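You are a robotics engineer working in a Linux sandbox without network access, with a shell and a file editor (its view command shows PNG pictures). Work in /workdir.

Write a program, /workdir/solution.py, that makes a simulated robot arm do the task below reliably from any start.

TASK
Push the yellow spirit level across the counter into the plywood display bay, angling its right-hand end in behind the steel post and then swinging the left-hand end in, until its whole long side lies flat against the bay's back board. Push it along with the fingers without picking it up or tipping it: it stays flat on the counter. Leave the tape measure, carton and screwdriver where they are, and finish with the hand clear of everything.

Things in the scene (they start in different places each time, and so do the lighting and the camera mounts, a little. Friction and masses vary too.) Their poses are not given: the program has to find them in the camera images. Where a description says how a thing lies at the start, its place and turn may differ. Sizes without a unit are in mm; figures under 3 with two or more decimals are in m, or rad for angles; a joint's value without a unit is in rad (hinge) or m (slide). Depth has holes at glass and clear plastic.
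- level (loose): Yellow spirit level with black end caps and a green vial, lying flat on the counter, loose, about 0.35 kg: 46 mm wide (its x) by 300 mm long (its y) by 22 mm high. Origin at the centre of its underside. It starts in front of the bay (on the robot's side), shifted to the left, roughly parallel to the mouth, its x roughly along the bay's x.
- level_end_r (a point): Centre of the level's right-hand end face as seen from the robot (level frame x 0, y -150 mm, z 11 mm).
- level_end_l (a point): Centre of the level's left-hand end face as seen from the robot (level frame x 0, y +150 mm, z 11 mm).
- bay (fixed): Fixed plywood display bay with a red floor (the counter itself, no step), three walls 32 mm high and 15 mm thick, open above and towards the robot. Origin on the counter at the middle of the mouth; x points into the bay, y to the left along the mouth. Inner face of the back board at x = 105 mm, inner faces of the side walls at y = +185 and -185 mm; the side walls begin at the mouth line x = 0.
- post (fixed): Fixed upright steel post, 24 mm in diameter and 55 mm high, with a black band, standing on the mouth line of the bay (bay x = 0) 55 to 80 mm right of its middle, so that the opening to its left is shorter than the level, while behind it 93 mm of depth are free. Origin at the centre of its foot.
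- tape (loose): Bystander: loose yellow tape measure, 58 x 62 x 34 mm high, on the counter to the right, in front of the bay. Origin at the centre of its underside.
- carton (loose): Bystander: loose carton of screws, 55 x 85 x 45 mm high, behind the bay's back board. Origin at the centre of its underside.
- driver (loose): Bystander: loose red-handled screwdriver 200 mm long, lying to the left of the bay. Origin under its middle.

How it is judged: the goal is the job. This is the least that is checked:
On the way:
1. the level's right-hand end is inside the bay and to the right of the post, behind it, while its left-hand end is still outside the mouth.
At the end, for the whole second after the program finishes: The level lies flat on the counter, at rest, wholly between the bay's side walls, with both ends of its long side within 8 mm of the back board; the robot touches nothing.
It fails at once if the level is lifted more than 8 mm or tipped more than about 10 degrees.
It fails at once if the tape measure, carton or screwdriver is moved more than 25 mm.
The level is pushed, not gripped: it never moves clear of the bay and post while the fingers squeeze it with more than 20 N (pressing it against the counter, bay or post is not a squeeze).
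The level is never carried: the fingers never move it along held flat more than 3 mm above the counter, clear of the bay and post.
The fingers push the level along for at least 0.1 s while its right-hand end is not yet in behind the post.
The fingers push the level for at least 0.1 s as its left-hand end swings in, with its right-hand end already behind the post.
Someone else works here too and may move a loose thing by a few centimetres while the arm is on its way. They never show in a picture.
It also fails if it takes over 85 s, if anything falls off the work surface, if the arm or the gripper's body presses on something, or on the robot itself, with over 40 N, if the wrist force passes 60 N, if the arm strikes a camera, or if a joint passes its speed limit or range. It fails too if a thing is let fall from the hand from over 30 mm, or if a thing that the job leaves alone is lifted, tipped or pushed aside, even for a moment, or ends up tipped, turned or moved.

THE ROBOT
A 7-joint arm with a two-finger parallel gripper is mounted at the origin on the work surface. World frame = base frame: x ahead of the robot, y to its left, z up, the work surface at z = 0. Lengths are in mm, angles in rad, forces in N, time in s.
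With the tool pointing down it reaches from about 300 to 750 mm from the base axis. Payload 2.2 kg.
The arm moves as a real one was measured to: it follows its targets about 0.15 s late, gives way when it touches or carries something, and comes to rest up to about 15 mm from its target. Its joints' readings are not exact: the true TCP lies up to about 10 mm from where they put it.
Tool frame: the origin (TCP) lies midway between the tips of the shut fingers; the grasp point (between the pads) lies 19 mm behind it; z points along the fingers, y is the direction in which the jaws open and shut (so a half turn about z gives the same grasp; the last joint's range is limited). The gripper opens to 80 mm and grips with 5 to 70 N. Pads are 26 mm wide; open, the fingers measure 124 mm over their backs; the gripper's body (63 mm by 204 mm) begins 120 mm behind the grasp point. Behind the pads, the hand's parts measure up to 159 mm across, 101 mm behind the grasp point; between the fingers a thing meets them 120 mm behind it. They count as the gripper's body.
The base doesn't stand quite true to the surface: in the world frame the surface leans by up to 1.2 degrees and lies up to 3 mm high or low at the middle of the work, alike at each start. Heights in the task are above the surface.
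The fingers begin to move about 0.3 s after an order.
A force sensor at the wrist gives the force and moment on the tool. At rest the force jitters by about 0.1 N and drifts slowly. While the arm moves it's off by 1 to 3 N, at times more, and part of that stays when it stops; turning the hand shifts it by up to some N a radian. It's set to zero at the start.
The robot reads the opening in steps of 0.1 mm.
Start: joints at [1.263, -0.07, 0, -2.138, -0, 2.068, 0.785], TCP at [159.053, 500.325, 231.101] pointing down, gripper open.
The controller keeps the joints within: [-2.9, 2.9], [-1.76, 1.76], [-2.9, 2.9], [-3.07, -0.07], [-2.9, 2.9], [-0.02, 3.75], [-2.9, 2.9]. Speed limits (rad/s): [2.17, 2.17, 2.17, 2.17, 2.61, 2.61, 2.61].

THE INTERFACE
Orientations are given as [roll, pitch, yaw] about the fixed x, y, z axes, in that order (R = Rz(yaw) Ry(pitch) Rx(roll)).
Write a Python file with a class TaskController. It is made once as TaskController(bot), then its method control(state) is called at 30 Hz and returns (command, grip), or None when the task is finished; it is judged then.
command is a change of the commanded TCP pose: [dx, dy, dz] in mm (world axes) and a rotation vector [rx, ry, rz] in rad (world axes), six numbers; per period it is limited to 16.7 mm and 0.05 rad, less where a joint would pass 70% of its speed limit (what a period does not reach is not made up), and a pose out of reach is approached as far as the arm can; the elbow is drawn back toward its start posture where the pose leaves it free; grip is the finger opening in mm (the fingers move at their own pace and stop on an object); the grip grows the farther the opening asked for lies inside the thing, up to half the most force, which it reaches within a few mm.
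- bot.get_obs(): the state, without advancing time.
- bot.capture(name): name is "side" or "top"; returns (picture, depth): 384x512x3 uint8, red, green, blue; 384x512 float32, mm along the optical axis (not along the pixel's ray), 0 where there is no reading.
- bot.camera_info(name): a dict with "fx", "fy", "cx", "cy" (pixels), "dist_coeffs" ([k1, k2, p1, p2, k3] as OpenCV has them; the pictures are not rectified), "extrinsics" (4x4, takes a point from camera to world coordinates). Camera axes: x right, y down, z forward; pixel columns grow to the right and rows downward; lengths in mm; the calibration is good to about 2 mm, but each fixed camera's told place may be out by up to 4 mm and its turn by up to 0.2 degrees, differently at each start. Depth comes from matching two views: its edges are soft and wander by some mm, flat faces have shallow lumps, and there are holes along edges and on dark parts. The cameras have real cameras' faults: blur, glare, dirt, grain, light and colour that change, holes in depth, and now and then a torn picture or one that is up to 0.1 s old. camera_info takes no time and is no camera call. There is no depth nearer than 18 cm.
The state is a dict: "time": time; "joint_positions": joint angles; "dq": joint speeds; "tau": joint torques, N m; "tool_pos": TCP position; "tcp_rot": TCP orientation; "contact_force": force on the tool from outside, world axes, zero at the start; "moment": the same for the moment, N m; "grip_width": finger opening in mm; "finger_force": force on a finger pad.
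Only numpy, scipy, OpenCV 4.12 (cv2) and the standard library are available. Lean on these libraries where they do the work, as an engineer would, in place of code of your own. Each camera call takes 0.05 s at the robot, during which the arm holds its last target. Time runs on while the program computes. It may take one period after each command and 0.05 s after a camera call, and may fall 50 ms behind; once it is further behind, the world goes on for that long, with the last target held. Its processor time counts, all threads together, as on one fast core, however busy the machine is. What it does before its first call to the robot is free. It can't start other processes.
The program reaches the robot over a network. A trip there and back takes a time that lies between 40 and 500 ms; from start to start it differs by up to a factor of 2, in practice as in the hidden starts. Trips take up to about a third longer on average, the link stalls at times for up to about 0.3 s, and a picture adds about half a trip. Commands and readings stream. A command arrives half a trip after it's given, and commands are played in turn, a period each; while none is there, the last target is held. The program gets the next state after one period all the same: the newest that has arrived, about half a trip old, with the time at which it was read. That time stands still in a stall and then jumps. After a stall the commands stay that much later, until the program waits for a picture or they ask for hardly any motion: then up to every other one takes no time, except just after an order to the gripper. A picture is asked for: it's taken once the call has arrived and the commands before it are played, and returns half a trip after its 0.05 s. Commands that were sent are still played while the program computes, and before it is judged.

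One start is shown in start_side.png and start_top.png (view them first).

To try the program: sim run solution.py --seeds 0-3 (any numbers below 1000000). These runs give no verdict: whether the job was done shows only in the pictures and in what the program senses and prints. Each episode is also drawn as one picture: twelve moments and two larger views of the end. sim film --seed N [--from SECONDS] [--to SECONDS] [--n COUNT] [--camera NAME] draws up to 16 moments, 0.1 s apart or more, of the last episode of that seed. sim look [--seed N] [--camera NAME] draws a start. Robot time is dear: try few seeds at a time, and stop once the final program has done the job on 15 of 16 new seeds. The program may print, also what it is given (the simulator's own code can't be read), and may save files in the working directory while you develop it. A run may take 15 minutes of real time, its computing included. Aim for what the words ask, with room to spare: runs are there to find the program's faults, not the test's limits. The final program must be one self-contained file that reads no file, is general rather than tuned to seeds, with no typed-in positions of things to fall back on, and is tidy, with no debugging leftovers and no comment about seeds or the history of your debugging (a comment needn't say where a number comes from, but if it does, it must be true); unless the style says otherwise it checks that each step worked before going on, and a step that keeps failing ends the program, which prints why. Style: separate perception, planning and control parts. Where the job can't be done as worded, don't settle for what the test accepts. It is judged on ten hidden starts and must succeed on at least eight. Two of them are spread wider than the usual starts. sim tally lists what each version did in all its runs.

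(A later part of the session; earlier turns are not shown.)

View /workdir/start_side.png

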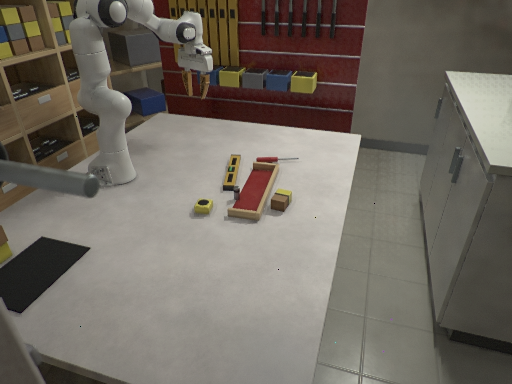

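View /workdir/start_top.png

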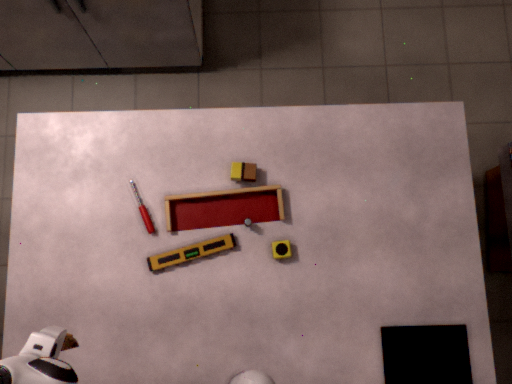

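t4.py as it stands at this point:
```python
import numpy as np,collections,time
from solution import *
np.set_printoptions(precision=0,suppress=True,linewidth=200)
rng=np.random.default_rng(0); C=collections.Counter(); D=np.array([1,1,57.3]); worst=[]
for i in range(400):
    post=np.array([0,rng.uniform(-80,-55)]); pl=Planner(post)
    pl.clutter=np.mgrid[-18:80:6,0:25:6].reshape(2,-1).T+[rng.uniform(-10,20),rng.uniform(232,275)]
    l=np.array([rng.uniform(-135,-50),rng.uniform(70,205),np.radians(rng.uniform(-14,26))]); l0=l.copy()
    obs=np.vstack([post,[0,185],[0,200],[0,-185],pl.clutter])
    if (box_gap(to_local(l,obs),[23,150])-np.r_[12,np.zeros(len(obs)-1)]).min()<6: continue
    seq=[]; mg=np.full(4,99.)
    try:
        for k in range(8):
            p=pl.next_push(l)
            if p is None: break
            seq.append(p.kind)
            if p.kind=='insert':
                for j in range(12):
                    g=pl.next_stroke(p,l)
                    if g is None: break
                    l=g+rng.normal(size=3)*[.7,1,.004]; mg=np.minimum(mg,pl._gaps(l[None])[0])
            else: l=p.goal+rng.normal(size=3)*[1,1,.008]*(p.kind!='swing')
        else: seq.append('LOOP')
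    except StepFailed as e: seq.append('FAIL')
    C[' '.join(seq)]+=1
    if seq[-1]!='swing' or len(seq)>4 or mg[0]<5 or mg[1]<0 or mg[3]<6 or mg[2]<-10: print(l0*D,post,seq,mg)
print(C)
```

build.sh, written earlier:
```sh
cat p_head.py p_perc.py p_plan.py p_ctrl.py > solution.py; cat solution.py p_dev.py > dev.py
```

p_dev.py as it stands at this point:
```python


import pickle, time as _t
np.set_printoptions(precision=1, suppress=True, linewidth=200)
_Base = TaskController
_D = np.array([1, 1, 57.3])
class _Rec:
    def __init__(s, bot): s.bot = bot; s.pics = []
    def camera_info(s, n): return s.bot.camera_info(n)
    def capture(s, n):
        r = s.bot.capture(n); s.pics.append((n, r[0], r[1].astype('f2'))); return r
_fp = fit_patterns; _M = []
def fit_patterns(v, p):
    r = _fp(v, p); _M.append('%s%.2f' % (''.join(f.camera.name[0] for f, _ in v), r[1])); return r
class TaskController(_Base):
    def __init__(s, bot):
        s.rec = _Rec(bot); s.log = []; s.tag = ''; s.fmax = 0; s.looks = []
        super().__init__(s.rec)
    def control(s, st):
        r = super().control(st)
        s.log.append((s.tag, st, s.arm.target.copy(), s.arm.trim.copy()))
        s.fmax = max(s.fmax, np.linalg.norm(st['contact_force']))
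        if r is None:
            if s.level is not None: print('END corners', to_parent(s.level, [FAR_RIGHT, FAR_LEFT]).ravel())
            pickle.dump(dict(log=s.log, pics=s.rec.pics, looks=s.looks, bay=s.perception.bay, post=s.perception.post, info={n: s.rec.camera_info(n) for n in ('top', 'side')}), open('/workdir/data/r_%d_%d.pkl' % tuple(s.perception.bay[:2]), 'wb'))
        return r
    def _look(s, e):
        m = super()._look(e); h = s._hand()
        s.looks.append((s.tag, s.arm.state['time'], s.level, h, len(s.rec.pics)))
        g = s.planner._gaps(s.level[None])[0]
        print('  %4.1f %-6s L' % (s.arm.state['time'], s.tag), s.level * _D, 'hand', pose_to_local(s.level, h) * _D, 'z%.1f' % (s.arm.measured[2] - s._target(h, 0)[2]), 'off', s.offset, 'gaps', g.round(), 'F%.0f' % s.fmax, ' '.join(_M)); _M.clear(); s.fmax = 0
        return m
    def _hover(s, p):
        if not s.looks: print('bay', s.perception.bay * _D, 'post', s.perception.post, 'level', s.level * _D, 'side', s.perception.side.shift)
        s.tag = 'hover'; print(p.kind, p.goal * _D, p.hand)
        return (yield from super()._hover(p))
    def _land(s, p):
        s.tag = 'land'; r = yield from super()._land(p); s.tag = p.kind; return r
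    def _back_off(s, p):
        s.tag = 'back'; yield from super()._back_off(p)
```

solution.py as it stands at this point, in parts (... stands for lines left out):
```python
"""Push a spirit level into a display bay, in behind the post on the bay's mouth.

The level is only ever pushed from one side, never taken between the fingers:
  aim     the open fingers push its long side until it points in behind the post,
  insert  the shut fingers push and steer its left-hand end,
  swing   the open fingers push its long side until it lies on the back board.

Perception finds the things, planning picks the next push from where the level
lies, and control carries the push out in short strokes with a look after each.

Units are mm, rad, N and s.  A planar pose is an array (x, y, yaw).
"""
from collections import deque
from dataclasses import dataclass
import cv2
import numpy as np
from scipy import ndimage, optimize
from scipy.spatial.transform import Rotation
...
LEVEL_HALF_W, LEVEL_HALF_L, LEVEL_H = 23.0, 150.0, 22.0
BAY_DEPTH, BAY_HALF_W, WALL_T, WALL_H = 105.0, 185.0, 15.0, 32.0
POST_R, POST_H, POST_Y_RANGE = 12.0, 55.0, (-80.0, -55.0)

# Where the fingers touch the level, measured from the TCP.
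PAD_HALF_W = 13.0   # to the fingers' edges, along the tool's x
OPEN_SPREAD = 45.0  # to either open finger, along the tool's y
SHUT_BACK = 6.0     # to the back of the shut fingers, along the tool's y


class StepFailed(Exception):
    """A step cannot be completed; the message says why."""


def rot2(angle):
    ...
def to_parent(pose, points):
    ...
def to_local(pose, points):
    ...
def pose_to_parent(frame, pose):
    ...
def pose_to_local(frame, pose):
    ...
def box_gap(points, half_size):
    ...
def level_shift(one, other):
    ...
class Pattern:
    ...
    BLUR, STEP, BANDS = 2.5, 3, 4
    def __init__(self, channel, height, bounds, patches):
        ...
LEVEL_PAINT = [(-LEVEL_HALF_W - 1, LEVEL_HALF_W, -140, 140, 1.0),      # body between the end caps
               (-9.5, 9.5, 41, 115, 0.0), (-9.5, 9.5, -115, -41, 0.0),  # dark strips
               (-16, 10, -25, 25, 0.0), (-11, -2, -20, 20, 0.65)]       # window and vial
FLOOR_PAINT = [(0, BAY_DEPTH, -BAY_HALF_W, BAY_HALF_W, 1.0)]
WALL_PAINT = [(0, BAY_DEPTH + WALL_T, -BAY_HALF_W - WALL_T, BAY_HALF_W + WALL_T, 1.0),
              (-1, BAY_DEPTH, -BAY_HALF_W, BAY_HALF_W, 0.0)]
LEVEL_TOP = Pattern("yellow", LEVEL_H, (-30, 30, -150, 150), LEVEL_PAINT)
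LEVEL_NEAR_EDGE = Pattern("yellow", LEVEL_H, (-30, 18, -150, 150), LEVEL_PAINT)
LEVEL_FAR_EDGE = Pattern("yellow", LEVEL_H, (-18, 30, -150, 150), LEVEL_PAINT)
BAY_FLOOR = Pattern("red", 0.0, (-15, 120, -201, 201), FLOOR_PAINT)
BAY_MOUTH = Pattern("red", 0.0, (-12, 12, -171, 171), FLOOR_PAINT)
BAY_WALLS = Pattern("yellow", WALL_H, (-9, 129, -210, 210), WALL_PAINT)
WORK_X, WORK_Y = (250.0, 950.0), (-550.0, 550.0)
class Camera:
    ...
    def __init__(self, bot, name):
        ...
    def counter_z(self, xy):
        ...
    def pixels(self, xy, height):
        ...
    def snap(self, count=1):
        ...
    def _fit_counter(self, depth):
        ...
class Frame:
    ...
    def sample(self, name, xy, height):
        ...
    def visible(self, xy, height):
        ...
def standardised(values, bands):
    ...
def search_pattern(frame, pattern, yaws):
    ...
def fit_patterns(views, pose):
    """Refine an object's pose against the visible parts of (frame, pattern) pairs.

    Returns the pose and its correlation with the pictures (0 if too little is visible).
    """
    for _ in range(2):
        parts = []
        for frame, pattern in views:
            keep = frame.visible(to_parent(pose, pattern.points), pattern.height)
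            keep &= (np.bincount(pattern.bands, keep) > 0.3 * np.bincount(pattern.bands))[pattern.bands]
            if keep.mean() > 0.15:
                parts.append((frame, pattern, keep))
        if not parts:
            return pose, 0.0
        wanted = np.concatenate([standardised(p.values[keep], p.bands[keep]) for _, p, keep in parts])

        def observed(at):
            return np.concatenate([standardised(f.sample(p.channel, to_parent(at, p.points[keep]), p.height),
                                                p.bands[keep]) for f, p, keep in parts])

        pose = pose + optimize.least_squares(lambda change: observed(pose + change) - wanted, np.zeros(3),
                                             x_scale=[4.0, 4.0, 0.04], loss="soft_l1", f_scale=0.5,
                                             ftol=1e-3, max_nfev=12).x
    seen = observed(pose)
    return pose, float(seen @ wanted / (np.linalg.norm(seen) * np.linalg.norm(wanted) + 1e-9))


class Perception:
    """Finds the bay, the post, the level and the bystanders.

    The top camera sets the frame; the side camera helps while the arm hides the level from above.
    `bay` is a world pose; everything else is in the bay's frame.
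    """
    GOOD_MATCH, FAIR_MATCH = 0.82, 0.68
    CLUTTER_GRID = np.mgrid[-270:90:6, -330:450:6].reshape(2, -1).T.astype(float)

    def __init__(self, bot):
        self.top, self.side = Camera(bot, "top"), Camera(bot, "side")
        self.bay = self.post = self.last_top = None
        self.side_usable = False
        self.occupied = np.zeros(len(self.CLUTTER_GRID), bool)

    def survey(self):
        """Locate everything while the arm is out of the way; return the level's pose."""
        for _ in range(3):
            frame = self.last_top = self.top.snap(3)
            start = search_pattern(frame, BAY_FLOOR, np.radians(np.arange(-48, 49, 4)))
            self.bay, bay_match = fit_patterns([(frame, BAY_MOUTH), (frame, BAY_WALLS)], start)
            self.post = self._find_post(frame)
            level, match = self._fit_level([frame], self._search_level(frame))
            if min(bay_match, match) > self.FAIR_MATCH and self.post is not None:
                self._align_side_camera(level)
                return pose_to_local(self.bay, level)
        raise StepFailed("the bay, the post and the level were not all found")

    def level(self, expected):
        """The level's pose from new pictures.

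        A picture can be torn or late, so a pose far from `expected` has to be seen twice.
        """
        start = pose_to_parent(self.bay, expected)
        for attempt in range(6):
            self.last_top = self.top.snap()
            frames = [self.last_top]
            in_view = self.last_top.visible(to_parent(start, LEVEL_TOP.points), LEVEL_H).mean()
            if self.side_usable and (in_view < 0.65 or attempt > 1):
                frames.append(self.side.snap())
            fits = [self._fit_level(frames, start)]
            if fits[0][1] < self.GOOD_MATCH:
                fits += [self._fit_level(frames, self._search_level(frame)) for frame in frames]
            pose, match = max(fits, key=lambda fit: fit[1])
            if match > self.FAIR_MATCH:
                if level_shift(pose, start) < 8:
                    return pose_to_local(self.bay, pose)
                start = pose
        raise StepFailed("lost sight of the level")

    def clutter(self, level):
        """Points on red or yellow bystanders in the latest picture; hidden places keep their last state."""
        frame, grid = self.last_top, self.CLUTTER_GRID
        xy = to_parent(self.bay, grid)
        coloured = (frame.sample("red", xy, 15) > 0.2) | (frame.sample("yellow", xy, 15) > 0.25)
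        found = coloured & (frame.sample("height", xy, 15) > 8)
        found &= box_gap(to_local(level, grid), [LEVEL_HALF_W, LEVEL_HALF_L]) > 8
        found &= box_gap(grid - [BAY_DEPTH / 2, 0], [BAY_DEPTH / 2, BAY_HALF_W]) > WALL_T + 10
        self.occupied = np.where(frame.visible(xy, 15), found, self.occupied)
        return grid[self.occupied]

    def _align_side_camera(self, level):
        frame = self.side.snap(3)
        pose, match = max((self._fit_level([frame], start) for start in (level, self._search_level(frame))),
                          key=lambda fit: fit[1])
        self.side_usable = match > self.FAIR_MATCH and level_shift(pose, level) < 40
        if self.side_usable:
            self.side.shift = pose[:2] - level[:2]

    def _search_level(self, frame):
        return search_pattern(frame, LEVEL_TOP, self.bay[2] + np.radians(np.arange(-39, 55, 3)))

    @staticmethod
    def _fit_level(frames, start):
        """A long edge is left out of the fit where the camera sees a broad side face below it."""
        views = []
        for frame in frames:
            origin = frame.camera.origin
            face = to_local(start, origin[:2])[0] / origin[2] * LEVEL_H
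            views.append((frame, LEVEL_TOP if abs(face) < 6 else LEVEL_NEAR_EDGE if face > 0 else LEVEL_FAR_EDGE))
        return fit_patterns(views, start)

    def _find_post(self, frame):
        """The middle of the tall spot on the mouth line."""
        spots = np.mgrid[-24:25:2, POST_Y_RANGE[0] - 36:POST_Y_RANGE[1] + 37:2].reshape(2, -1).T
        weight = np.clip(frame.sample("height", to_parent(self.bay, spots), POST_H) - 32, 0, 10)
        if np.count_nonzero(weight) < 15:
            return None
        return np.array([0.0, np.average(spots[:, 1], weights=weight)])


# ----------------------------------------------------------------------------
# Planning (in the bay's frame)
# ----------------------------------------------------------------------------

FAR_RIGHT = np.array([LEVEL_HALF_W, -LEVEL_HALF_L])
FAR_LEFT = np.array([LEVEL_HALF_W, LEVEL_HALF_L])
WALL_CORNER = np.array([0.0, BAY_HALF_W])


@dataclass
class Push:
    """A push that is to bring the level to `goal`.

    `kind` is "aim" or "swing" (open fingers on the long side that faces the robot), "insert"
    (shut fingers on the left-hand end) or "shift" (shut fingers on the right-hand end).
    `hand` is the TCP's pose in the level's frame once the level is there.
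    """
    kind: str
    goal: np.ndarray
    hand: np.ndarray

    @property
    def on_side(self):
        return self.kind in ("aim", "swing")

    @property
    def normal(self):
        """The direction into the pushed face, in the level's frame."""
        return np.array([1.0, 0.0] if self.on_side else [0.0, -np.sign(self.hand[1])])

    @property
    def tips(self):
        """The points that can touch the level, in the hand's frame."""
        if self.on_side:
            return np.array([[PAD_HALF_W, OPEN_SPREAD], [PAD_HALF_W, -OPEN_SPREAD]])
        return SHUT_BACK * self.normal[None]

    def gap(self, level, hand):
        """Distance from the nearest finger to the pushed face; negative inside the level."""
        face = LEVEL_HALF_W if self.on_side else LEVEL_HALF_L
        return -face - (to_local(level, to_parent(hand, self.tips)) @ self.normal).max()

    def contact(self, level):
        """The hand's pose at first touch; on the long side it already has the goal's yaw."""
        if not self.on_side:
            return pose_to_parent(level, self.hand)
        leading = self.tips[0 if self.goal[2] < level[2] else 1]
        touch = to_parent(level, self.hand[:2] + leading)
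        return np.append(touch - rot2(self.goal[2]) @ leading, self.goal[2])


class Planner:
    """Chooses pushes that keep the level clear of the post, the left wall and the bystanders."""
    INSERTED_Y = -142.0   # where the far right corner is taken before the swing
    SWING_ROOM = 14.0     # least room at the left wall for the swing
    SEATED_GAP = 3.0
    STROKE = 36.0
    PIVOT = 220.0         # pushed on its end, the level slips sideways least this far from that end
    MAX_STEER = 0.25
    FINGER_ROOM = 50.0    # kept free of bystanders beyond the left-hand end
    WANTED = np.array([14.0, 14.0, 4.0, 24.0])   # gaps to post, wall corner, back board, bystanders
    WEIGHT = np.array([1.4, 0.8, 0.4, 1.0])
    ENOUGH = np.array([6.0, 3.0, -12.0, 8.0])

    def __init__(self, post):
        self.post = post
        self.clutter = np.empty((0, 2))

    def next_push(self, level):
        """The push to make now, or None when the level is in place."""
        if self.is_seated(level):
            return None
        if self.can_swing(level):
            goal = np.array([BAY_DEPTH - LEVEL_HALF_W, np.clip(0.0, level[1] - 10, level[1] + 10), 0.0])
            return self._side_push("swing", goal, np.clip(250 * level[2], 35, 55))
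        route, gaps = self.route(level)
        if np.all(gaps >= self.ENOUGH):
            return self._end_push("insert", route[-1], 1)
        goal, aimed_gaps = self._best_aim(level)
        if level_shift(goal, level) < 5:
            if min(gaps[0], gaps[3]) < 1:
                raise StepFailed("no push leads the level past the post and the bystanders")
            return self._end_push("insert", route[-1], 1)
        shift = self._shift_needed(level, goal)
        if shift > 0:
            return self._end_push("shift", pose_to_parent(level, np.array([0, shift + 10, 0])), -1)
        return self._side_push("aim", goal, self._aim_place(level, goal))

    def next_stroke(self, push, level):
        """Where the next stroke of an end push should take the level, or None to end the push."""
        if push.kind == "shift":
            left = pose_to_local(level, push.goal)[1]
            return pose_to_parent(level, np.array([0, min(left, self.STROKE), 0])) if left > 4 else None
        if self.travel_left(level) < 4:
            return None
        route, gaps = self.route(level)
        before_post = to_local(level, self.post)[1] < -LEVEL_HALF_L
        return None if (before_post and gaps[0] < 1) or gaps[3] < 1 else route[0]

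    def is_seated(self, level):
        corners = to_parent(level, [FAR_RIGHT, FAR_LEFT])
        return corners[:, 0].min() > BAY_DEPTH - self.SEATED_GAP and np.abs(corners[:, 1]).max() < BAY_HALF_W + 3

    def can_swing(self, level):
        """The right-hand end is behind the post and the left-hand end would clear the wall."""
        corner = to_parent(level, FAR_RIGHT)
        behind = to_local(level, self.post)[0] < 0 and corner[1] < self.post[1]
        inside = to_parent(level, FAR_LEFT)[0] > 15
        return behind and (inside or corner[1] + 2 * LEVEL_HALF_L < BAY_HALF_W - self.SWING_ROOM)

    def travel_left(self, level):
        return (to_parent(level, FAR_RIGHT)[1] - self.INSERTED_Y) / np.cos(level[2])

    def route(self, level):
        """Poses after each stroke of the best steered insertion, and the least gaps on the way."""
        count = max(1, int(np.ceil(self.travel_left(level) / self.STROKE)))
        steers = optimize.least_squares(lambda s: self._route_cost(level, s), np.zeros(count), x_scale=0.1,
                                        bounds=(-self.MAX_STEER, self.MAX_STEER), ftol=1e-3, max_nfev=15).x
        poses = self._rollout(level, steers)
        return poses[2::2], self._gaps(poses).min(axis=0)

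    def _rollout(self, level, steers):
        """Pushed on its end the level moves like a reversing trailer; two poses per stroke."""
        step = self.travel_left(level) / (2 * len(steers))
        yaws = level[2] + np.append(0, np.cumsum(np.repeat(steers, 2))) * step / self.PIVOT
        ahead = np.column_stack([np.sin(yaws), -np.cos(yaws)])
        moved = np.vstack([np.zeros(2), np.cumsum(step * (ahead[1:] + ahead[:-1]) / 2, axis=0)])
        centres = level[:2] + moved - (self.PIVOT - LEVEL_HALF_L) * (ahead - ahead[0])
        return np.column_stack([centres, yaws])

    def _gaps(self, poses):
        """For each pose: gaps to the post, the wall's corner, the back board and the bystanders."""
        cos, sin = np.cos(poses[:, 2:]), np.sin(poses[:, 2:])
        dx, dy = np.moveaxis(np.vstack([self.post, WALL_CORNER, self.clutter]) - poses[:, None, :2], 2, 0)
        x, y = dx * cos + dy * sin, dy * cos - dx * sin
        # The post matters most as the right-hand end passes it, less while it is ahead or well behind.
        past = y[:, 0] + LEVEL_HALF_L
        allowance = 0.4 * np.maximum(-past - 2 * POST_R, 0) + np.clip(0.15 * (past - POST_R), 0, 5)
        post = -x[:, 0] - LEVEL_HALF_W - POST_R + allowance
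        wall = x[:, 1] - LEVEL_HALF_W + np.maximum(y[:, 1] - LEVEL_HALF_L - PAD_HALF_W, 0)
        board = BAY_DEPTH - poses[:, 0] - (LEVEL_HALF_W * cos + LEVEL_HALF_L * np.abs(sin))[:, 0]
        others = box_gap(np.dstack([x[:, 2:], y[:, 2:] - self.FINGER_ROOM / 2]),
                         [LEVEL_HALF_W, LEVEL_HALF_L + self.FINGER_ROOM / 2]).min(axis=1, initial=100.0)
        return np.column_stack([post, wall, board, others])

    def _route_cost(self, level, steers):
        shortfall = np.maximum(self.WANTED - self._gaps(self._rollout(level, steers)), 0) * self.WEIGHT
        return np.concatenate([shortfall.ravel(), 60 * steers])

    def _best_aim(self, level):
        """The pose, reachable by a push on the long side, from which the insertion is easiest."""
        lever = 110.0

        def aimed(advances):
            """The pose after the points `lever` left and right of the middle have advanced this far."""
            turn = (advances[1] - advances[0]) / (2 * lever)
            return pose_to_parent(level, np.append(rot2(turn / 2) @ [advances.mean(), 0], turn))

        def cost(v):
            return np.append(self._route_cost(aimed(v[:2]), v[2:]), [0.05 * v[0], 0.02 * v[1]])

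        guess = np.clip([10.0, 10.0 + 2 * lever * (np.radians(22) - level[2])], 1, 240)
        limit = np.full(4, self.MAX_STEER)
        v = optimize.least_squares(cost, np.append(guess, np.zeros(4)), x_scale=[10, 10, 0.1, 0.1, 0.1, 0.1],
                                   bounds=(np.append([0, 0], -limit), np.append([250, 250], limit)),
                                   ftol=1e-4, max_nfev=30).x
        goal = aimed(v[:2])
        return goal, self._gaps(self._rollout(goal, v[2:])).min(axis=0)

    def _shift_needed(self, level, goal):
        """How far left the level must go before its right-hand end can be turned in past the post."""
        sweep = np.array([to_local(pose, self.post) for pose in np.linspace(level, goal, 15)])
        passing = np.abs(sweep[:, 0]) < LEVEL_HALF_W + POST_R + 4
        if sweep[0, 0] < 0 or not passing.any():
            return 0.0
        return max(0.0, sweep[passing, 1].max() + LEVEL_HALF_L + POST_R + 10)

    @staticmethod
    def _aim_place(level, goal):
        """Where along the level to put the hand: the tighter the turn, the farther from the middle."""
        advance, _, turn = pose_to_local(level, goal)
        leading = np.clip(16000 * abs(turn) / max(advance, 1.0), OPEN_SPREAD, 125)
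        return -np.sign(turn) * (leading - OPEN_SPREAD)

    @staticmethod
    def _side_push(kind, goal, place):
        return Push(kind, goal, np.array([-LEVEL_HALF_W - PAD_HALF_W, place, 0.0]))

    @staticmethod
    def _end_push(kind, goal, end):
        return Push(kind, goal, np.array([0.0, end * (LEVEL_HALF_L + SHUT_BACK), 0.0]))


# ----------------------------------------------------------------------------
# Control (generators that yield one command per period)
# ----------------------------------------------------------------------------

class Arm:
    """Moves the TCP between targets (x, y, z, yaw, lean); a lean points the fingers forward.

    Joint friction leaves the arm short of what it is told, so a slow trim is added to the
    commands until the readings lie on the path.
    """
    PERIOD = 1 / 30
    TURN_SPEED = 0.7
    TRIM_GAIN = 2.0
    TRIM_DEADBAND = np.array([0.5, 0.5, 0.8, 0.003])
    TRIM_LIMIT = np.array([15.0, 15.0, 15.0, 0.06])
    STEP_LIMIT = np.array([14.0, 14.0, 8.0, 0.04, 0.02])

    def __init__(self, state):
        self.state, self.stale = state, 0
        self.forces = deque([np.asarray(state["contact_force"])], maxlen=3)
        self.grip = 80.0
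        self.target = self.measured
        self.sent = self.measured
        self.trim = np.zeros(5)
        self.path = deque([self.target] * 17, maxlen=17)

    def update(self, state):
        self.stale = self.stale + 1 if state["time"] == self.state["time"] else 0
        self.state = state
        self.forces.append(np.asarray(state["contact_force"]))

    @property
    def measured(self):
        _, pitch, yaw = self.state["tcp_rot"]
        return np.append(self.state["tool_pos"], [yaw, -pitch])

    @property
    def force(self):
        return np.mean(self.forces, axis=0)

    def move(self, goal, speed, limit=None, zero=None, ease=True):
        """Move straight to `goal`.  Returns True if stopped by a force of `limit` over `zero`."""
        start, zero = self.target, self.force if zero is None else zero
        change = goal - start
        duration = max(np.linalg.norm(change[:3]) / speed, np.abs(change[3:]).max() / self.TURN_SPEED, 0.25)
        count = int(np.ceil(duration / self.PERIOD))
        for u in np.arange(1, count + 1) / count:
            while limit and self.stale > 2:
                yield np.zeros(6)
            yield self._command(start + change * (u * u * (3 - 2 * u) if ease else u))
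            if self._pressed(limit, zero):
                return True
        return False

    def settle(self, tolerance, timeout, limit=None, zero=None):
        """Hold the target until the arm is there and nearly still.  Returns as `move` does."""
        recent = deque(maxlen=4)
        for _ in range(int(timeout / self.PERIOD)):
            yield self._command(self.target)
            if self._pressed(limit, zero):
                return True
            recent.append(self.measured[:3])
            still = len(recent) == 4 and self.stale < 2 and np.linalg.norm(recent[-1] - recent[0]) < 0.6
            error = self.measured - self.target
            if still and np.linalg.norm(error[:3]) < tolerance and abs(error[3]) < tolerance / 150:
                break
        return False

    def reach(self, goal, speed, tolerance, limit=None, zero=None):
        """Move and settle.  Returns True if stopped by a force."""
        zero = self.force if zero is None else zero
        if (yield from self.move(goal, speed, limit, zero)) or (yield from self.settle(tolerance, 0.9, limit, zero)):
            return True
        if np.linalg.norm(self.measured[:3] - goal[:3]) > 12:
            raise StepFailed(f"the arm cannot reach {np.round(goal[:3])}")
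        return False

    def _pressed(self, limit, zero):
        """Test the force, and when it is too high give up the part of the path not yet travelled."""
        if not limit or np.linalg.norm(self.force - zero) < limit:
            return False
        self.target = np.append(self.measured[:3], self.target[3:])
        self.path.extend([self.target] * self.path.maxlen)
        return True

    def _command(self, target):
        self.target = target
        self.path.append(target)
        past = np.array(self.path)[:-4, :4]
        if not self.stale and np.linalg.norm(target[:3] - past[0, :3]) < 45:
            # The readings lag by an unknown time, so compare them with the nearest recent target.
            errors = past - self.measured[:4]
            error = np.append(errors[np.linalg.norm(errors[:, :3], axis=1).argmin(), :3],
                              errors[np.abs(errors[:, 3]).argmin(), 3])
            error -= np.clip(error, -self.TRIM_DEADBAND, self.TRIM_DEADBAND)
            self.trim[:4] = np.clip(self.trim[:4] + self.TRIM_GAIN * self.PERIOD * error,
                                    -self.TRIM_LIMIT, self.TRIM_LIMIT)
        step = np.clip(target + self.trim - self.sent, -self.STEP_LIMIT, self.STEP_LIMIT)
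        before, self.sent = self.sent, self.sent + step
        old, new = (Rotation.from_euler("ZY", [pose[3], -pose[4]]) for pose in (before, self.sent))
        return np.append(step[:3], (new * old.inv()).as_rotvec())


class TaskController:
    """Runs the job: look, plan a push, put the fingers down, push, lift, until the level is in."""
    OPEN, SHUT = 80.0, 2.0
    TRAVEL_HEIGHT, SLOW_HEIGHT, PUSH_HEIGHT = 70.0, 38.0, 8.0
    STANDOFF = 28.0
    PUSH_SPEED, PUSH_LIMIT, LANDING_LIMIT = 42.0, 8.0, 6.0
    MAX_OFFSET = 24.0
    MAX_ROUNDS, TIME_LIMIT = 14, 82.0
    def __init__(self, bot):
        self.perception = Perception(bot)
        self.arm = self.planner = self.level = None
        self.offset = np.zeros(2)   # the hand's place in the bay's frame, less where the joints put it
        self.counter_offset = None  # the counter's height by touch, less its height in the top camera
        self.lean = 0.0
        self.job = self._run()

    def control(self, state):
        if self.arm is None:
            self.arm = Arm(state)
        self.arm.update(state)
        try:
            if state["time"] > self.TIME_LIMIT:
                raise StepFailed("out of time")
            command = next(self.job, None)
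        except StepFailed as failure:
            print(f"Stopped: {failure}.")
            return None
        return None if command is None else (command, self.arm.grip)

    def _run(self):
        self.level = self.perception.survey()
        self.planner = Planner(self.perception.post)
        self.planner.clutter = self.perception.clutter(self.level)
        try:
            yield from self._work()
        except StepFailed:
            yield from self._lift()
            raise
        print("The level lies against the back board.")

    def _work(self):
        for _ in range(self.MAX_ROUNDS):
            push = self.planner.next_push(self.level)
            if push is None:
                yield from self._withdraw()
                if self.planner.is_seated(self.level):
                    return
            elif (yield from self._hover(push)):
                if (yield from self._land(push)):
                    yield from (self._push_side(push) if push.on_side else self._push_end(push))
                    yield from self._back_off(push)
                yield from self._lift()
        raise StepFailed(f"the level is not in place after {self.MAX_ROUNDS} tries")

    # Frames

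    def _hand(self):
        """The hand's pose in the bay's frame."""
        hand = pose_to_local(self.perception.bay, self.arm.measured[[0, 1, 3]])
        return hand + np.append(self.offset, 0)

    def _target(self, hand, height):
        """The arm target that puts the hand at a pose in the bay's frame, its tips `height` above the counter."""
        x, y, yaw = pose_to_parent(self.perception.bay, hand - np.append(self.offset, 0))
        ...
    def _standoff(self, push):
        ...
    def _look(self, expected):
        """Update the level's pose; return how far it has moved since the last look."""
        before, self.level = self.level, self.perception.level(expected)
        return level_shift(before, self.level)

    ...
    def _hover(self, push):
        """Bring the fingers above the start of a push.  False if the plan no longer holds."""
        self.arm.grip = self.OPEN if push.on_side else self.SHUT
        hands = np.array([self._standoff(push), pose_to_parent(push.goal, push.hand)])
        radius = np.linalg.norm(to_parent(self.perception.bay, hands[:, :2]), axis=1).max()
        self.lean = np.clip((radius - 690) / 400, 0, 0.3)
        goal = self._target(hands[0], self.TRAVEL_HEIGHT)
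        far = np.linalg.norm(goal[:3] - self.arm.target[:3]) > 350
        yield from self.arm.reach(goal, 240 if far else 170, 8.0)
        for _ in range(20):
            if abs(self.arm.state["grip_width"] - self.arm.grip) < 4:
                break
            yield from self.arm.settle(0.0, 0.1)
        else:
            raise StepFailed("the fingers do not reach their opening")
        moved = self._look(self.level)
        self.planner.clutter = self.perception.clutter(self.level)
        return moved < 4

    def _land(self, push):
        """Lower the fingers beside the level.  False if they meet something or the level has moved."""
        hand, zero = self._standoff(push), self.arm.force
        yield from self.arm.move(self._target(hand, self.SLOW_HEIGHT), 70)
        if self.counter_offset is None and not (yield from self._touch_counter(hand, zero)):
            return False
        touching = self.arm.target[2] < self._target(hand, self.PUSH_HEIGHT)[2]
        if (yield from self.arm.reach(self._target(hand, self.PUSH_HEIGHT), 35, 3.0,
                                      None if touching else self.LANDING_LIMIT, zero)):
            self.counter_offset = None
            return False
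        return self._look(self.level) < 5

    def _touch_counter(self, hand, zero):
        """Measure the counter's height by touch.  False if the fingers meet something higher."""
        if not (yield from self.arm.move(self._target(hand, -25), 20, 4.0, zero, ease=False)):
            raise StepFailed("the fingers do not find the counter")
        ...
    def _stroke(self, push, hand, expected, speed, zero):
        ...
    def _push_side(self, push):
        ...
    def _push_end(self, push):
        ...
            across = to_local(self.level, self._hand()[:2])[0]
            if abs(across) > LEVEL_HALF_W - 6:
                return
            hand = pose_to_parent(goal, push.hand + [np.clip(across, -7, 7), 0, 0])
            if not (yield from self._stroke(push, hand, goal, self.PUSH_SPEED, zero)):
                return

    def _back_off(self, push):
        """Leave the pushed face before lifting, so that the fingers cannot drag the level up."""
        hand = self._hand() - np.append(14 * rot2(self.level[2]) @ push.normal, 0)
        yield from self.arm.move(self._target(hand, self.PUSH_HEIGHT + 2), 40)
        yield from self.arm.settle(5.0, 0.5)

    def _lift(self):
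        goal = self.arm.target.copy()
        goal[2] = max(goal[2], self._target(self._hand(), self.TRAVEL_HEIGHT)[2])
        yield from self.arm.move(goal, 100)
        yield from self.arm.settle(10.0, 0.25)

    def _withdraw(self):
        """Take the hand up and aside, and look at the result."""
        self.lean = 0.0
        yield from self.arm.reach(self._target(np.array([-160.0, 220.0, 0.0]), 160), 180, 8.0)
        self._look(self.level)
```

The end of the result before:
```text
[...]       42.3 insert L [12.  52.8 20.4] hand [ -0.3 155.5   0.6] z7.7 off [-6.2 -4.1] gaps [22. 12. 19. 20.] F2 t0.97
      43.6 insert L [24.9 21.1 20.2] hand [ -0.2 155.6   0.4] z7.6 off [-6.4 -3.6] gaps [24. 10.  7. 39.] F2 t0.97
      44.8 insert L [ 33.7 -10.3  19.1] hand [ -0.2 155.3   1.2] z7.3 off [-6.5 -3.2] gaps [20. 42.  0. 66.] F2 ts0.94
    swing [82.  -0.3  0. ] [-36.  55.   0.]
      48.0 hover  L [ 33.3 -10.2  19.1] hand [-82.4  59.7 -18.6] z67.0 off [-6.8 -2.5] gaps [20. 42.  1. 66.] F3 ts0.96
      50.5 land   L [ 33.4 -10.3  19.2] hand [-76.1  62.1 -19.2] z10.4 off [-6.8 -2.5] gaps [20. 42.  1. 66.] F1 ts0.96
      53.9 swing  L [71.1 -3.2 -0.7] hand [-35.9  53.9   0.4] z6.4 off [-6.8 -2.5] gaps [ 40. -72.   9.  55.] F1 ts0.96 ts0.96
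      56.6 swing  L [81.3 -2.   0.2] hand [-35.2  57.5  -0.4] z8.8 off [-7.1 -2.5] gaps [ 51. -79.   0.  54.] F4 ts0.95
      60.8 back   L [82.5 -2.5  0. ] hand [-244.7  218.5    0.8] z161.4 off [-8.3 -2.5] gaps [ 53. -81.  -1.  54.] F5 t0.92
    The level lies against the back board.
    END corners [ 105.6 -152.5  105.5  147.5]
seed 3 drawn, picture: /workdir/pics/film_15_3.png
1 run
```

```bash
cd /workdir; python3 - <<'E'
def rep(f,a,b):
    s=open(f).read(); assert s.count(a)==1,(f,a); open(f,'w').write(s.replace(a,b))
rep('p_head.py',"SHUT_BACK = 6.0     #","SHUT_BACK = 12.0    #")
rep('p_head.py',"""until it lies on the back board.
""","""until it lies on the back board.
A level too far right to be turned in past the post is first shifted left by its other end.
""")
L='p_plan.py'
rep(L,'''        goal, aimed_gaps = self._best_aim(level)
''','''        goal = self._best_aim(level)
''')
rep(L,'''        goal = aimed(v[:2])
        return goal, self._gaps(self._rollout(goal, v[2:])).min(axis=0)
''','''        return aimed(v[:2])
''')
rep(L,'''        lever = 110.0
''','''        lever = self.TIGHTEST_TURN
''')
rep(L,'''    MAX_STEER = 0.25
    FINGER_ROOM = 50.0    # kept free of bystanders beyond the left-hand end
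''','''    TIGHTEST_TURN = 95.0  # pushed on its side, it turns about a point at least this far from its middle
    MAX_STEER = 0.25
    FINGER_ROOM = 52.0    # needed beyond an end to put the fingers down
''')
rep(L,'''        if shift > 0:
''','''        if shift > 0:
            landing = to_local(level, self.clutter) + [0, LEVEL_HALF_L]
            if np.any(box_gap(landing, [PAD_HALF_W, self.FINGER_ROOM]) < 0):
                raise StepFailed("a bystander leaves no room for the fingers at the level's right-hand end")
''')
rep(L,'''    WANTED = np.array([14.0, 14.0, 4.0, 24.0])   # gaps to post, wall corner, back board, bystanders
    WEIGHT = np.array([1.4, 0.8, 0.4, 1.0])
    ENOUGH = np.array([6.0, 3.0, -12.0, 8.0])
''','''
    # Gaps to the post, the wall's corner, the back board and the bystanders.  The back board's
    # may be negative, because the right-hand end slides along the board when it meets it.
    WANTED = np.array([14.0, 14.0, 4.0, 24.0])
    ENOUGH = np.array([6.0, 3.0, -12.0, 8.0])
    WEIGHT = np.array([1.4, 0.8, 0.4, 1.0])
''')
C='p_ctrl.py'
rep(C,'''        if (yield from self.move(goal, speed, limit, zero)) or (yield from self.settle(tolerance, 0.9, limit, zero)):
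            return True
        if np.linalg.norm(self.measured[:3] - goal[:3]) > 12:
            raise StepFailed(f"the arm cannot reach {np.round(goal[:3])}")
        return False
''','''        if (yield from self.move(goal, speed, limit, zero)):
            return True
        for _ in range(4):
            if (yield from self.settle(tolerance, 0.9, limit, zero)):
                return True
            if np.linalg.norm(self.measured[:3] - goal[:3]) < tolerance + 4:
                return False
        raise StepFailed(f"the arm cannot reach {np.round(goal[:3])}")
''')
rep(C,'''        self.perception = Perception(bot)
        self.arm = self.planner = self.level = None
''','''        self.bot, self.perception = bot, Perception(bot)
        self.arm = self.planner = self.level = None
        self.engaged = None         # the push under way, while the fingers may be on the level
''')
rep(C,"MAX_ROUNDS, TIME_LIMIT = 14, 82.0","MAX_ROUNDS, TIME_LIMIT = 14, 80.0")
rep(C,'''        try:
            if state["time"] > self.TIME_LIMIT:
                raise StepFailed("out of time")
            command = next(self.job, None)
        except StepFailed as failure:
            print(f"Stopped: {failure}.")
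            return None
        return''','''        command = next(self.job, None)
        return''')
s=open(C).read(); a=s.index("    def _run(self):"); b=s.index("    # Frames")
s=s[:a]+'''    def _run(self):
        try:
            self.level = self.perception.survey()
            self.planner = Planner(self.perception.post)
            self.planner.clutter = self.perception.clutter(self.level)
            yield from self._work()
            print("The level lies against the back board.")
        except StepFailed as failure:
            print(f"Stopped: {failure}.")
            if self.planner is not None:
                yield from self._lift()

    def _work(self):
        for _ in range(self.MAX_ROUNDS):
            push = self.planner.next_push(self.level)
            if push is None:
                yield from self._withdraw()
                if self.planner.is_seated(self.level):
                    return
                continue
            push = yield from self._hover(push)
            if push is None:
                continue
            if (yield from self._land(push)):
                self.engaged = push
                yield from (self._push_side(push) if push.on_side else self._push_end(push))
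            yield from self._lift()
        raise StepFailed(f"the level is not in place after {self.MAX_ROUNDS} tries")

'''+s[b:]
open(C,'w').write(s)
rep(C,'''        before, self.level = self.level, self.perception.level(expected)
''','''        if self.arm.state["time"] > self.TIME_LIMIT:
            raise StepFailed("out of time")
        before, self.level = self.level, self.perception.level(expected)
        self.arm.update(self.bot.get_obs())
''')
rep(C,'''"""Bring the fingers above the start of a push.  False if the plan no longer holds."""''','''"""Bring the fingers above the start of a push, look, and plan it again.

        Returns the new plan, or None if things have moved so far that it starts elsewhere.
        """''')
rep(C,'''        moved = self._look(self.level)
        self.planner.clutter = self.perception.clutter(self.level)
        return moved < 4
''','''        self._look(self.level)
        self.planner.clutter = self.perception.clutter(self.level)
        fresh = self.planner.next_push(self.level)
        if fresh is None or fresh.kind != push.kind:
            return None
        return fresh if np.linalg.norm((self._standoff(fresh) - hands[0])[:2]) < 12 else None
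''')
rep(C,'''    def _back_off(self, push):
        """Leave the pushed face before lifting, so that the fingers cannot drag the level up."""
        hand = self._hand() - np.append(14 * rot2(self.level[2]) @ push.normal, 0)
        yield from self.arm.move(self._target(hand, self.PUSH_HEIGHT + 2), 40)
        yield from self.arm.settle(5.0, 0.5)

    def _lift(self):
''','''    def _lift(self):
        """Rise to travel height, first leaving the pushed face so that the fingers cannot drag it up."""
        if self.engaged is not None:
            hand = self._hand() - np.append(14 * rot2(self.level[2]) @ self.engaged.normal, 0)
            self.engaged = None
            yield from self.arm.move(self._target(hand, self.PUSH_HEIGHT + 2), 40)
            yield from self.arm.settle(5.0, 0.5)
''')
rep(C,"    # Frames\n","    # Where things are\n")
rep('p_dev.py','''    def _back_off(s, p):
        s.tag = 'back'; yield from super()._back_off(p)''','''    def _lift(s):
        s.tag = 'back'; yield from super()._lift()''')
E
sh build.sh; python3 t4.py | grep -i 'fail\|loop'; sed -n '/^class TaskController/,$p' solution.py; awk 'length>120' solution.py
```

```text
[-52.  81.  -8.] [  0. -66.] ['shift', 'aim', 'FAIL'] [99. 99. 99. 99.]
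[-53. 204. -14.] [  0. -59.] ['aim', 'FAIL'] [99. 99. 99. 99.]
[-63.  84. -13.] [  0. -58.] ['shift', 'aim', 'FAIL'] [99. 99. 99. 99.]
Counter({'aim insert swing': 314, 'shift aim insert swing': 59, 'insert swing': 3, 'shift aim FAIL': 2, 'shift aim aim insert swing': 1, 'aim FAIL': 1})
class TaskController:
    """Runs the job: look, plan a push, put the fingers down, push, lift, until the level is in."""
    OPEN, SHUT = 80.0, 2.0
    TRAVEL_HEIGHT, SLOW_HEIGHT, PUSH_HEIGHT = 70.0, 38.0, 8.0
    STANDOFF = 28.0
    PUSH_SPEED, PUSH_LIMIT, LANDING_LIMIT = 42.0, 8.0, 6.0
    MAX_OFFSET = 24.0
    MAX_ROUNDS, TIME_LIMIT = 14, 80.0

    def __init__(self, bot):
        self.bot, self.perception = bot, Perception(bot)
        self.arm = self.planner = self.level = None
        self.engaged = None         # the push under way, while the fingers may be on the level
        self.offset = np.zeros(2)   # the hand's place in the bay's frame, less where the joints put it
        self.counter_offset = None  # the counter's height by touch, less its height in the top camera
        self.lean = 0.0
        self.job = self._run()

    def control(self, state):
        if self.arm is None:
            self.arm = Arm(state)
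        self.arm.update(state)
        command = next(self.job, None)
        return None if command is None else (command, self.arm.grip)

    def _run(self):
        try:
            self.level = self.perception.survey()
            self.planner = Planner(self.perception.post)
            self.planner.clutter = self.perception.clutter(self.level)
            yield from self._work()
            print("The level lies against the back board.")
        except StepFailed as failure:
            print(f"Stopped: {failure}.")
            if self.planner is not None:
                yield from self._lift()

    def _work(self):
        for _ in range(self.MAX_ROUNDS):
            push = self.planner.next_push(self.level)
            if push is None:
                yield from self._withdraw()
                if self.planner.is_seated(self.level):
                    return
                continue
            push = yield from self._hover(push)
            if push is None:
                continue
            if (yield from self._land(push)):
                self.engaged = push
                yield from (self._push_side(push) if push.on_side else self._push_end(push))
            yield from self._lift()
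        raise StepFailed(f"the level is not in place after {self.MAX_ROUNDS} tries")

    # Where things are

    def _hand(self):
        """The hand's pose in the bay's frame."""
        hand = pose_to_local(self.perception.bay, self.arm.measured[[0, 1, 3]])
        return hand + np.append(self.offset, 0)

    def _target(self, hand, height):
        """The arm target that puts the hand at a pose in the bay's frame, its tips `height` above the counter."""
        x, y, yaw = pose_to_parent(self.perception.bay, hand - np.append(self.offset, 0))
        top = self.perception.top
        # Until it has been touched, the counter is taken to pass through z = 0 at the bay.
        offset = -top.counter_z(self.perception.bay[:2]) if self.counter_offset is None else self.counter_offset
        z = top.counter_z(np.array([x, y])) + offset + height + PAD_HALF_W * np.sin(self.lean)
        return np.array([x, y, z, yaw, self.lean])

    def _standoff(self, push):
        hand = push.contact(self.level)
        return hand - np.append(self.STANDOFF * rot2(self.level[2]) @ push.normal, 0)

    def _look(self, expected):
        """Update the level's pose; return how far it has moved since the last look."""
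        if self.arm.state["time"] > self.TIME_LIMIT:
            raise StepFailed("out of time")
        before, self.level = self.level, self.perception.level(expected)
        self.arm.update(self.bot.get_obs())
        return level_shift(before, self.level)

    # Steps

    def _hover(self, push):
        """Bring the fingers above the start of a push, look, and plan it again.

        Returns the new plan, or None if things have moved so far that it starts elsewhere.
        """
        self.arm.grip = self.OPEN if push.on_side else self.SHUT
        hands = np.array([self._standoff(push), pose_to_parent(push.goal, push.hand)])
        radius = np.linalg.norm(to_parent(self.perception.bay, hands[:, :2]), axis=1).max()
        self.lean = np.clip((radius - 690) / 400, 0, 0.3)
        goal = self._target(hands[0], self.TRAVEL_HEIGHT)
        far = np.linalg.norm(goal[:3] - self.arm.target[:3]) > 350
        yield from self.arm.reach(goal, 240 if far else 170, 8.0)
        for _ in range(20):
            if abs(self.arm.state["grip_width"] - self.arm.grip) < 4:
                break
            yield from self.arm.settle(0.0, 0.1)
        else:
            raise StepFailed("the fingers do not reach their opening")
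        self._look(self.level)
        self.planner.clutter = self.perception.clutter(self.level)
        fresh = self.planner.next_push(self.level)
        if fresh is None or fresh.kind != push.kind:
            return None
        return fresh if np.linalg.norm((self._standoff(fresh) - hands[0])[:2]) < 12 else None

    def _land(self, push):
        """Lower the fingers beside the level.  False if they meet something or the level has moved."""
        hand, zero = self._standoff(push), self.arm.force
        yield from self.arm.move(self._target(hand, self.SLOW_HEIGHT), 70)
        if self.counter_offset is None and not (yield from self._touch_counter(hand, zero)):
            return False
        touching = self.arm.target[2] < self._target(hand, self.PUSH_HEIGHT)[2]
        if (yield from self.arm.reach(self._target(hand, self.PUSH_HEIGHT), 35, 3.0,
                                      None if touching else self.LANDING_LIMIT, zero)):
            self.counter_offset = None
            return False
        return self._look(self.level) < 5

    def _touch_counter(self, hand, zero):
        """Measure the counter's height by touch.  False if the fingers meet something higher."""
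        if not (yield from self.arm.move(self._target(hand, -25), 20, 4.0, zero, ease=False)):
            raise StepFailed("the fingers do not find the counter")
        error = self.arm.measured[2] - self._target(hand, 0)[2]
        if error > 15 or self._look(self.level) > 5:
            return False
        self.counter_offset = error - self.perception.top.counter_z(self.perception.bay[:2])
        return True

    def _stroke(self, push, hand, expected, speed, zero):
        """Push to `hand` and look.  False if blocked, or if the level is not at the fingers."""
        blocked = yield from self.arm.reach(self._target(hand, self.PUSH_HEIGHT), speed, 3.5, self.PUSH_LIMIT, zero)
        if blocked:
            yield from self.arm.settle(5.0, 0.3)
        moved = self._look(expected)
        gap = push.gap(self.level, self._hand())
        if blocked or (gap > 0 and moved < 2.5):
            return not blocked
        # The fingers are on the pushed face, which tells where they really are.
        offset = self.offset + gap * rot2(self.level[2]) @ push.normal
        if np.linalg.norm(offset) > self.MAX_OFFSET:
            return False
        self.offset = offset
        return True

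    def _push_side(self, push):
        """The open fingers, held at the goal's yaw, advance like a fence that the level lines up on."""
        zero, first = self.arm.force, self.level
        start, end = push.contact(first), pose_to_parent(push.goal, push.hand)
        length = np.linalg.norm((end - start)[:2])
        forward = np.append(rot2(end[2])[:, 0], 0)
        direction = (end - start) / length if length > 20 else forward
        if push.kind == "swing":
            strokes = [(16, self.PUSH_SPEED), (-6, 18), (-10, 12)]
        else:
            strokes = [(16, self.PUSH_SPEED), (0, 25), (0, 25)]
        if push.gap(first, end - strokes[0][0] * direction) < -20:
            yield from self.arm.move(self._target(start - 6 * direction, self.PUSH_HEIGHT), 50, self.PUSH_LIMIT, zero)
        for short, speed in strokes:
            expected = first + (push.goal - first) * np.clip(1 - short / max(length, 1.0), 0, 1)
            if not (yield from self._stroke(push, end - short * direction, expected, speed, zero)):
                return
            if short <= 0 and (self.planner.is_seated(self.level) if push.kind == "swing"
                               else push.gap(self.level, end) > -2.5):
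                return

    def _push_end(self, push):
        """The shut fingers push the end in short strokes; an insertion is steered anew for each."""
        zero, first = self.arm.force, self.level
        for _ in range(12):
            if level_shift(first, self.level) < 2.5:
                goal = pose_to_parent(self.level, np.append(10 * push.normal, 0))
            else:
                goal = self.planner.next_stroke(push, self.level)
            if goal is None:
                return
            # The fingers do not slide on the face, so they keep their present place across it.
            across = to_local(self.level, self._hand()[:2])[0]
            if abs(across) > LEVEL_HALF_W - 6:
                return
            hand = pose_to_parent(goal, push.hand + [np.clip(across, -7, 7), 0, 0])
            if not (yield from self._stroke(push, hand, goal, self.PUSH_SPEED, zero)):
                return

    def _lift(self):
        """Rise to travel height, first leaving the pushed face so that the fingers cannot drag it up."""
        if self.engaged is not None:
            hand = self._hand() - np.append(14 * rot2(self.level[2]) @ self.engaged.normal, 0)
            self.engaged = None
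            yield from self.arm.move(self._target(hand, self.PUSH_HEIGHT + 2), 40)
            yield from self.arm.settle(5.0, 0.5)
        goal = self.arm.target.copy()
        goal[2] = max(goal[2], self._target(self._hand(), self.TRAVEL_HEIGHT)[2])
        yield from self.arm.move(goal, 100)
        yield from self.arm.settle(10.0, 0.25)

    def _withdraw(self):
        """Take the hand up and aside, and look at the result."""
        self.lean = 0.0
        yield from self.arm.reach(self._target(np.array([-160.0, 220.0, 0.0]), 160), 180, 8.0)
        self._look(self.level)
```

```bash
cd /workdir; python3 - <<'E'
def rep(f,a,b):
    s=open(f).read(); assert s.count(a)==1,(f,a); open(f,'w').write(s.replace(a,b))
C='p_ctrl.py'
rep(C,'''        if push.gap(first, end - strokes[0][0] * direction) < -20:
            yield from self.arm.move(self._target(start - 6 * direction, self.PUSH_HEIGHT), 50, self.PUSH_LIMIT, zero)
''','''        if push.gap(first, end - strokes[0][0] * direction) < -20:
            # A long push is slanted, so first close in on the place where it is to take hold.
            near = self._target(start - 6 * direction, self.PUSH_HEIGHT)
            if (yield from self.arm.move(near, 50, self.PUSH_LIMIT, zero)):
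                return
''')
rep(C,'''        if push.kind == "swing":
            strokes =''','''        # Each stroke: how far short of the goal it ends, and its speed.  A swing ends pressing on the board.
        if push.kind == "swing":
            strokes =''')
rep(C,'''        if np.linalg.norm(offset) > self.MAX_OFFSET:
            return False
''','''        if np.linalg.norm(offset) > self.MAX_OFFSET:
            self.offset, self.counter_offset = np.zeros(2), None
            return False
''')
rep(C,'''        touching = self.arm.target[2] < self._target(hand, self.PUSH_HEIGHT)[2]
        if (yield from self.arm.reach(self._target(hand, self.PUSH_HEIGHT), 35, 3.0,
                                      None if touching else self.LANDING_LIMIT, zero)):
''','''        goal = self._target(hand, self.PUSH_HEIGHT)
        descending = self.arm.target[2] > goal[2]
        if (yield from self.arm.reach(goal, 35, 3.0, self.LANDING_LIMIT if descending else None, zero)):
''')
rep(C,'''            print("The level lies against the back board.")
''','''            gaps = BAY_DEPTH - to_parent(self.level, [FAR_RIGHT, FAR_LEFT])[:, 0]
            print(f"Done: the level's ends are {gaps[0]:.1f} and {gaps[1]:.1f} mm from the back board.")
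''')
rep(C,'''self._push_end(push))
''','''self._push_end(push))
                self._report(push)
''')
rep(C,'''    # Where things are
''','''    def _report(self, push):
        right, left = to_parent(self.level, [[0, -LEVEL_HALF_L], [0, LEVEL_HALF_L]])
        print(f"{self.arm.state['time']:.0f} s, after the {push.kind}: right-hand end at {right.round()}, "
              f"left-hand end at {left.round()}, post at {self.perception.post.round()} in the bay's frame.")

    # Where things are
''')
rep('p_perc.py',"level_shift(pose, level) < 40","level_shift(pose, level) < 30")
E
sh build.sh; md5sum solution.py; sim run solution.py --seeds 100-103
```

```text
a60895b43bb5c36849b66d4d44e3a981  solution.py
seed 100: ran (48.52 s, 0.25 s of it while the program computed)
  peaks (forces smoothed over 0.04 s; joint_speed as a share of its limit): {'wrist_N': 7.48, 'joint_speed': 0.28}
  printed:
    14 s, after the aim: right-hand end at [20. 25.], left-hand end at [-87. 305.], post at [  0. -63.] in the bay's frame.
    31 s, after the insert: right-hand end at [  85. -155.], left-hand end at [-16. 127.], post at [  0. -63.] in the bay's frame.
    43 s, after the swing: right-hand end at [  83. -153.], left-hand end at [ 83. 147.], post at [  0. -63.] in the bay's frame.
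    Done: the level's ends are -1.0 and 0.0 mm from the back board.
seed 101: ran (48.1 s, 0.28 s of it while the program computed)
  peaks (forces smoothed over 0.04 s; joint_speed as a share of its limit): {'wrist_N': 8.01, 'joint_speed': 0.28}
  printed:
    14 s, after the aim: right-hand end at [18. 39.], left-hand end at [-93. 318.], post at [  0. -55.] in the bay's frame.
    30 s, after the insert: right-hand end at [  80. -150.], left-hand end at [-16. 135.], post at [  0. -55.] in the bay's frame.
    43 s, after the swing: right-hand end at [  84. -150.], left-hand end at [ 82. 150.], post at [  0. -55.] in the bay's frame.
    Done: the level's ends are -2.2 and 0.1 mm from the back board.
seed 102: ran (51.09 s, 0.24 s of it while the program computed)
  peaks (forces smoothed over 0.04 s; joint_speed as a share of its limit): {'wrist_N': 14.46, 'joint_speed': 0.3}
  printed:
    16 s, after the aim: right-hand end at [20. 34.], left-hand end at [-97. 311.], post at [  0. -67.] in the bay's frame.
    33 s, after the insert: right-hand end at [  84. -151.], left-hand end at [-15. 132.], post at [  0. -67.] in the bay's frame.
    45 s, after the swing: right-hand end at [  82. -151.], left-hand end at [ 83. 149.], post at [  0. -67.] in the bay's frame.
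    Done: the level's ends are -0.4 and -1.1 mm from the back board.
seed 103: ran (50.18 s, 0.24 s of it while the program computed)
  peaks (forces smoothed over 0.04 s; joint_speed as a share of its limit): {'wrist_N': 9.63, 'joint_speed': 0.38}
  printed:
    14 s, after the aim: right-hand end at [15. 22.], left-hand end at [-99. 300.], post at [  0. -77.] in the bay's frame.
    32 s, after the insert: right-hand end at [  85. -151.], left-hand end at [-23. 129.], post at [  0. -77.] in the bay's frame.
    44 s, after the swing: right-hand end at [  83. -153.], left-hand end at [ 82. 147.], post at [  0. -77.] in the bay's frame.
    Done: the level's ends are -1.2 and -0.4 mm from the back board.
seed 100 drawn, picture: /workdir/pics/film_19_100.png
seed 101 drawn, picture: /workdir/pics/film_19_101.png
seed 102 drawn, picture: /workdir/pics/film_19_102.png
seed 103 drawn, picture: /workdir/pics/film_19_103.png
4 run
```

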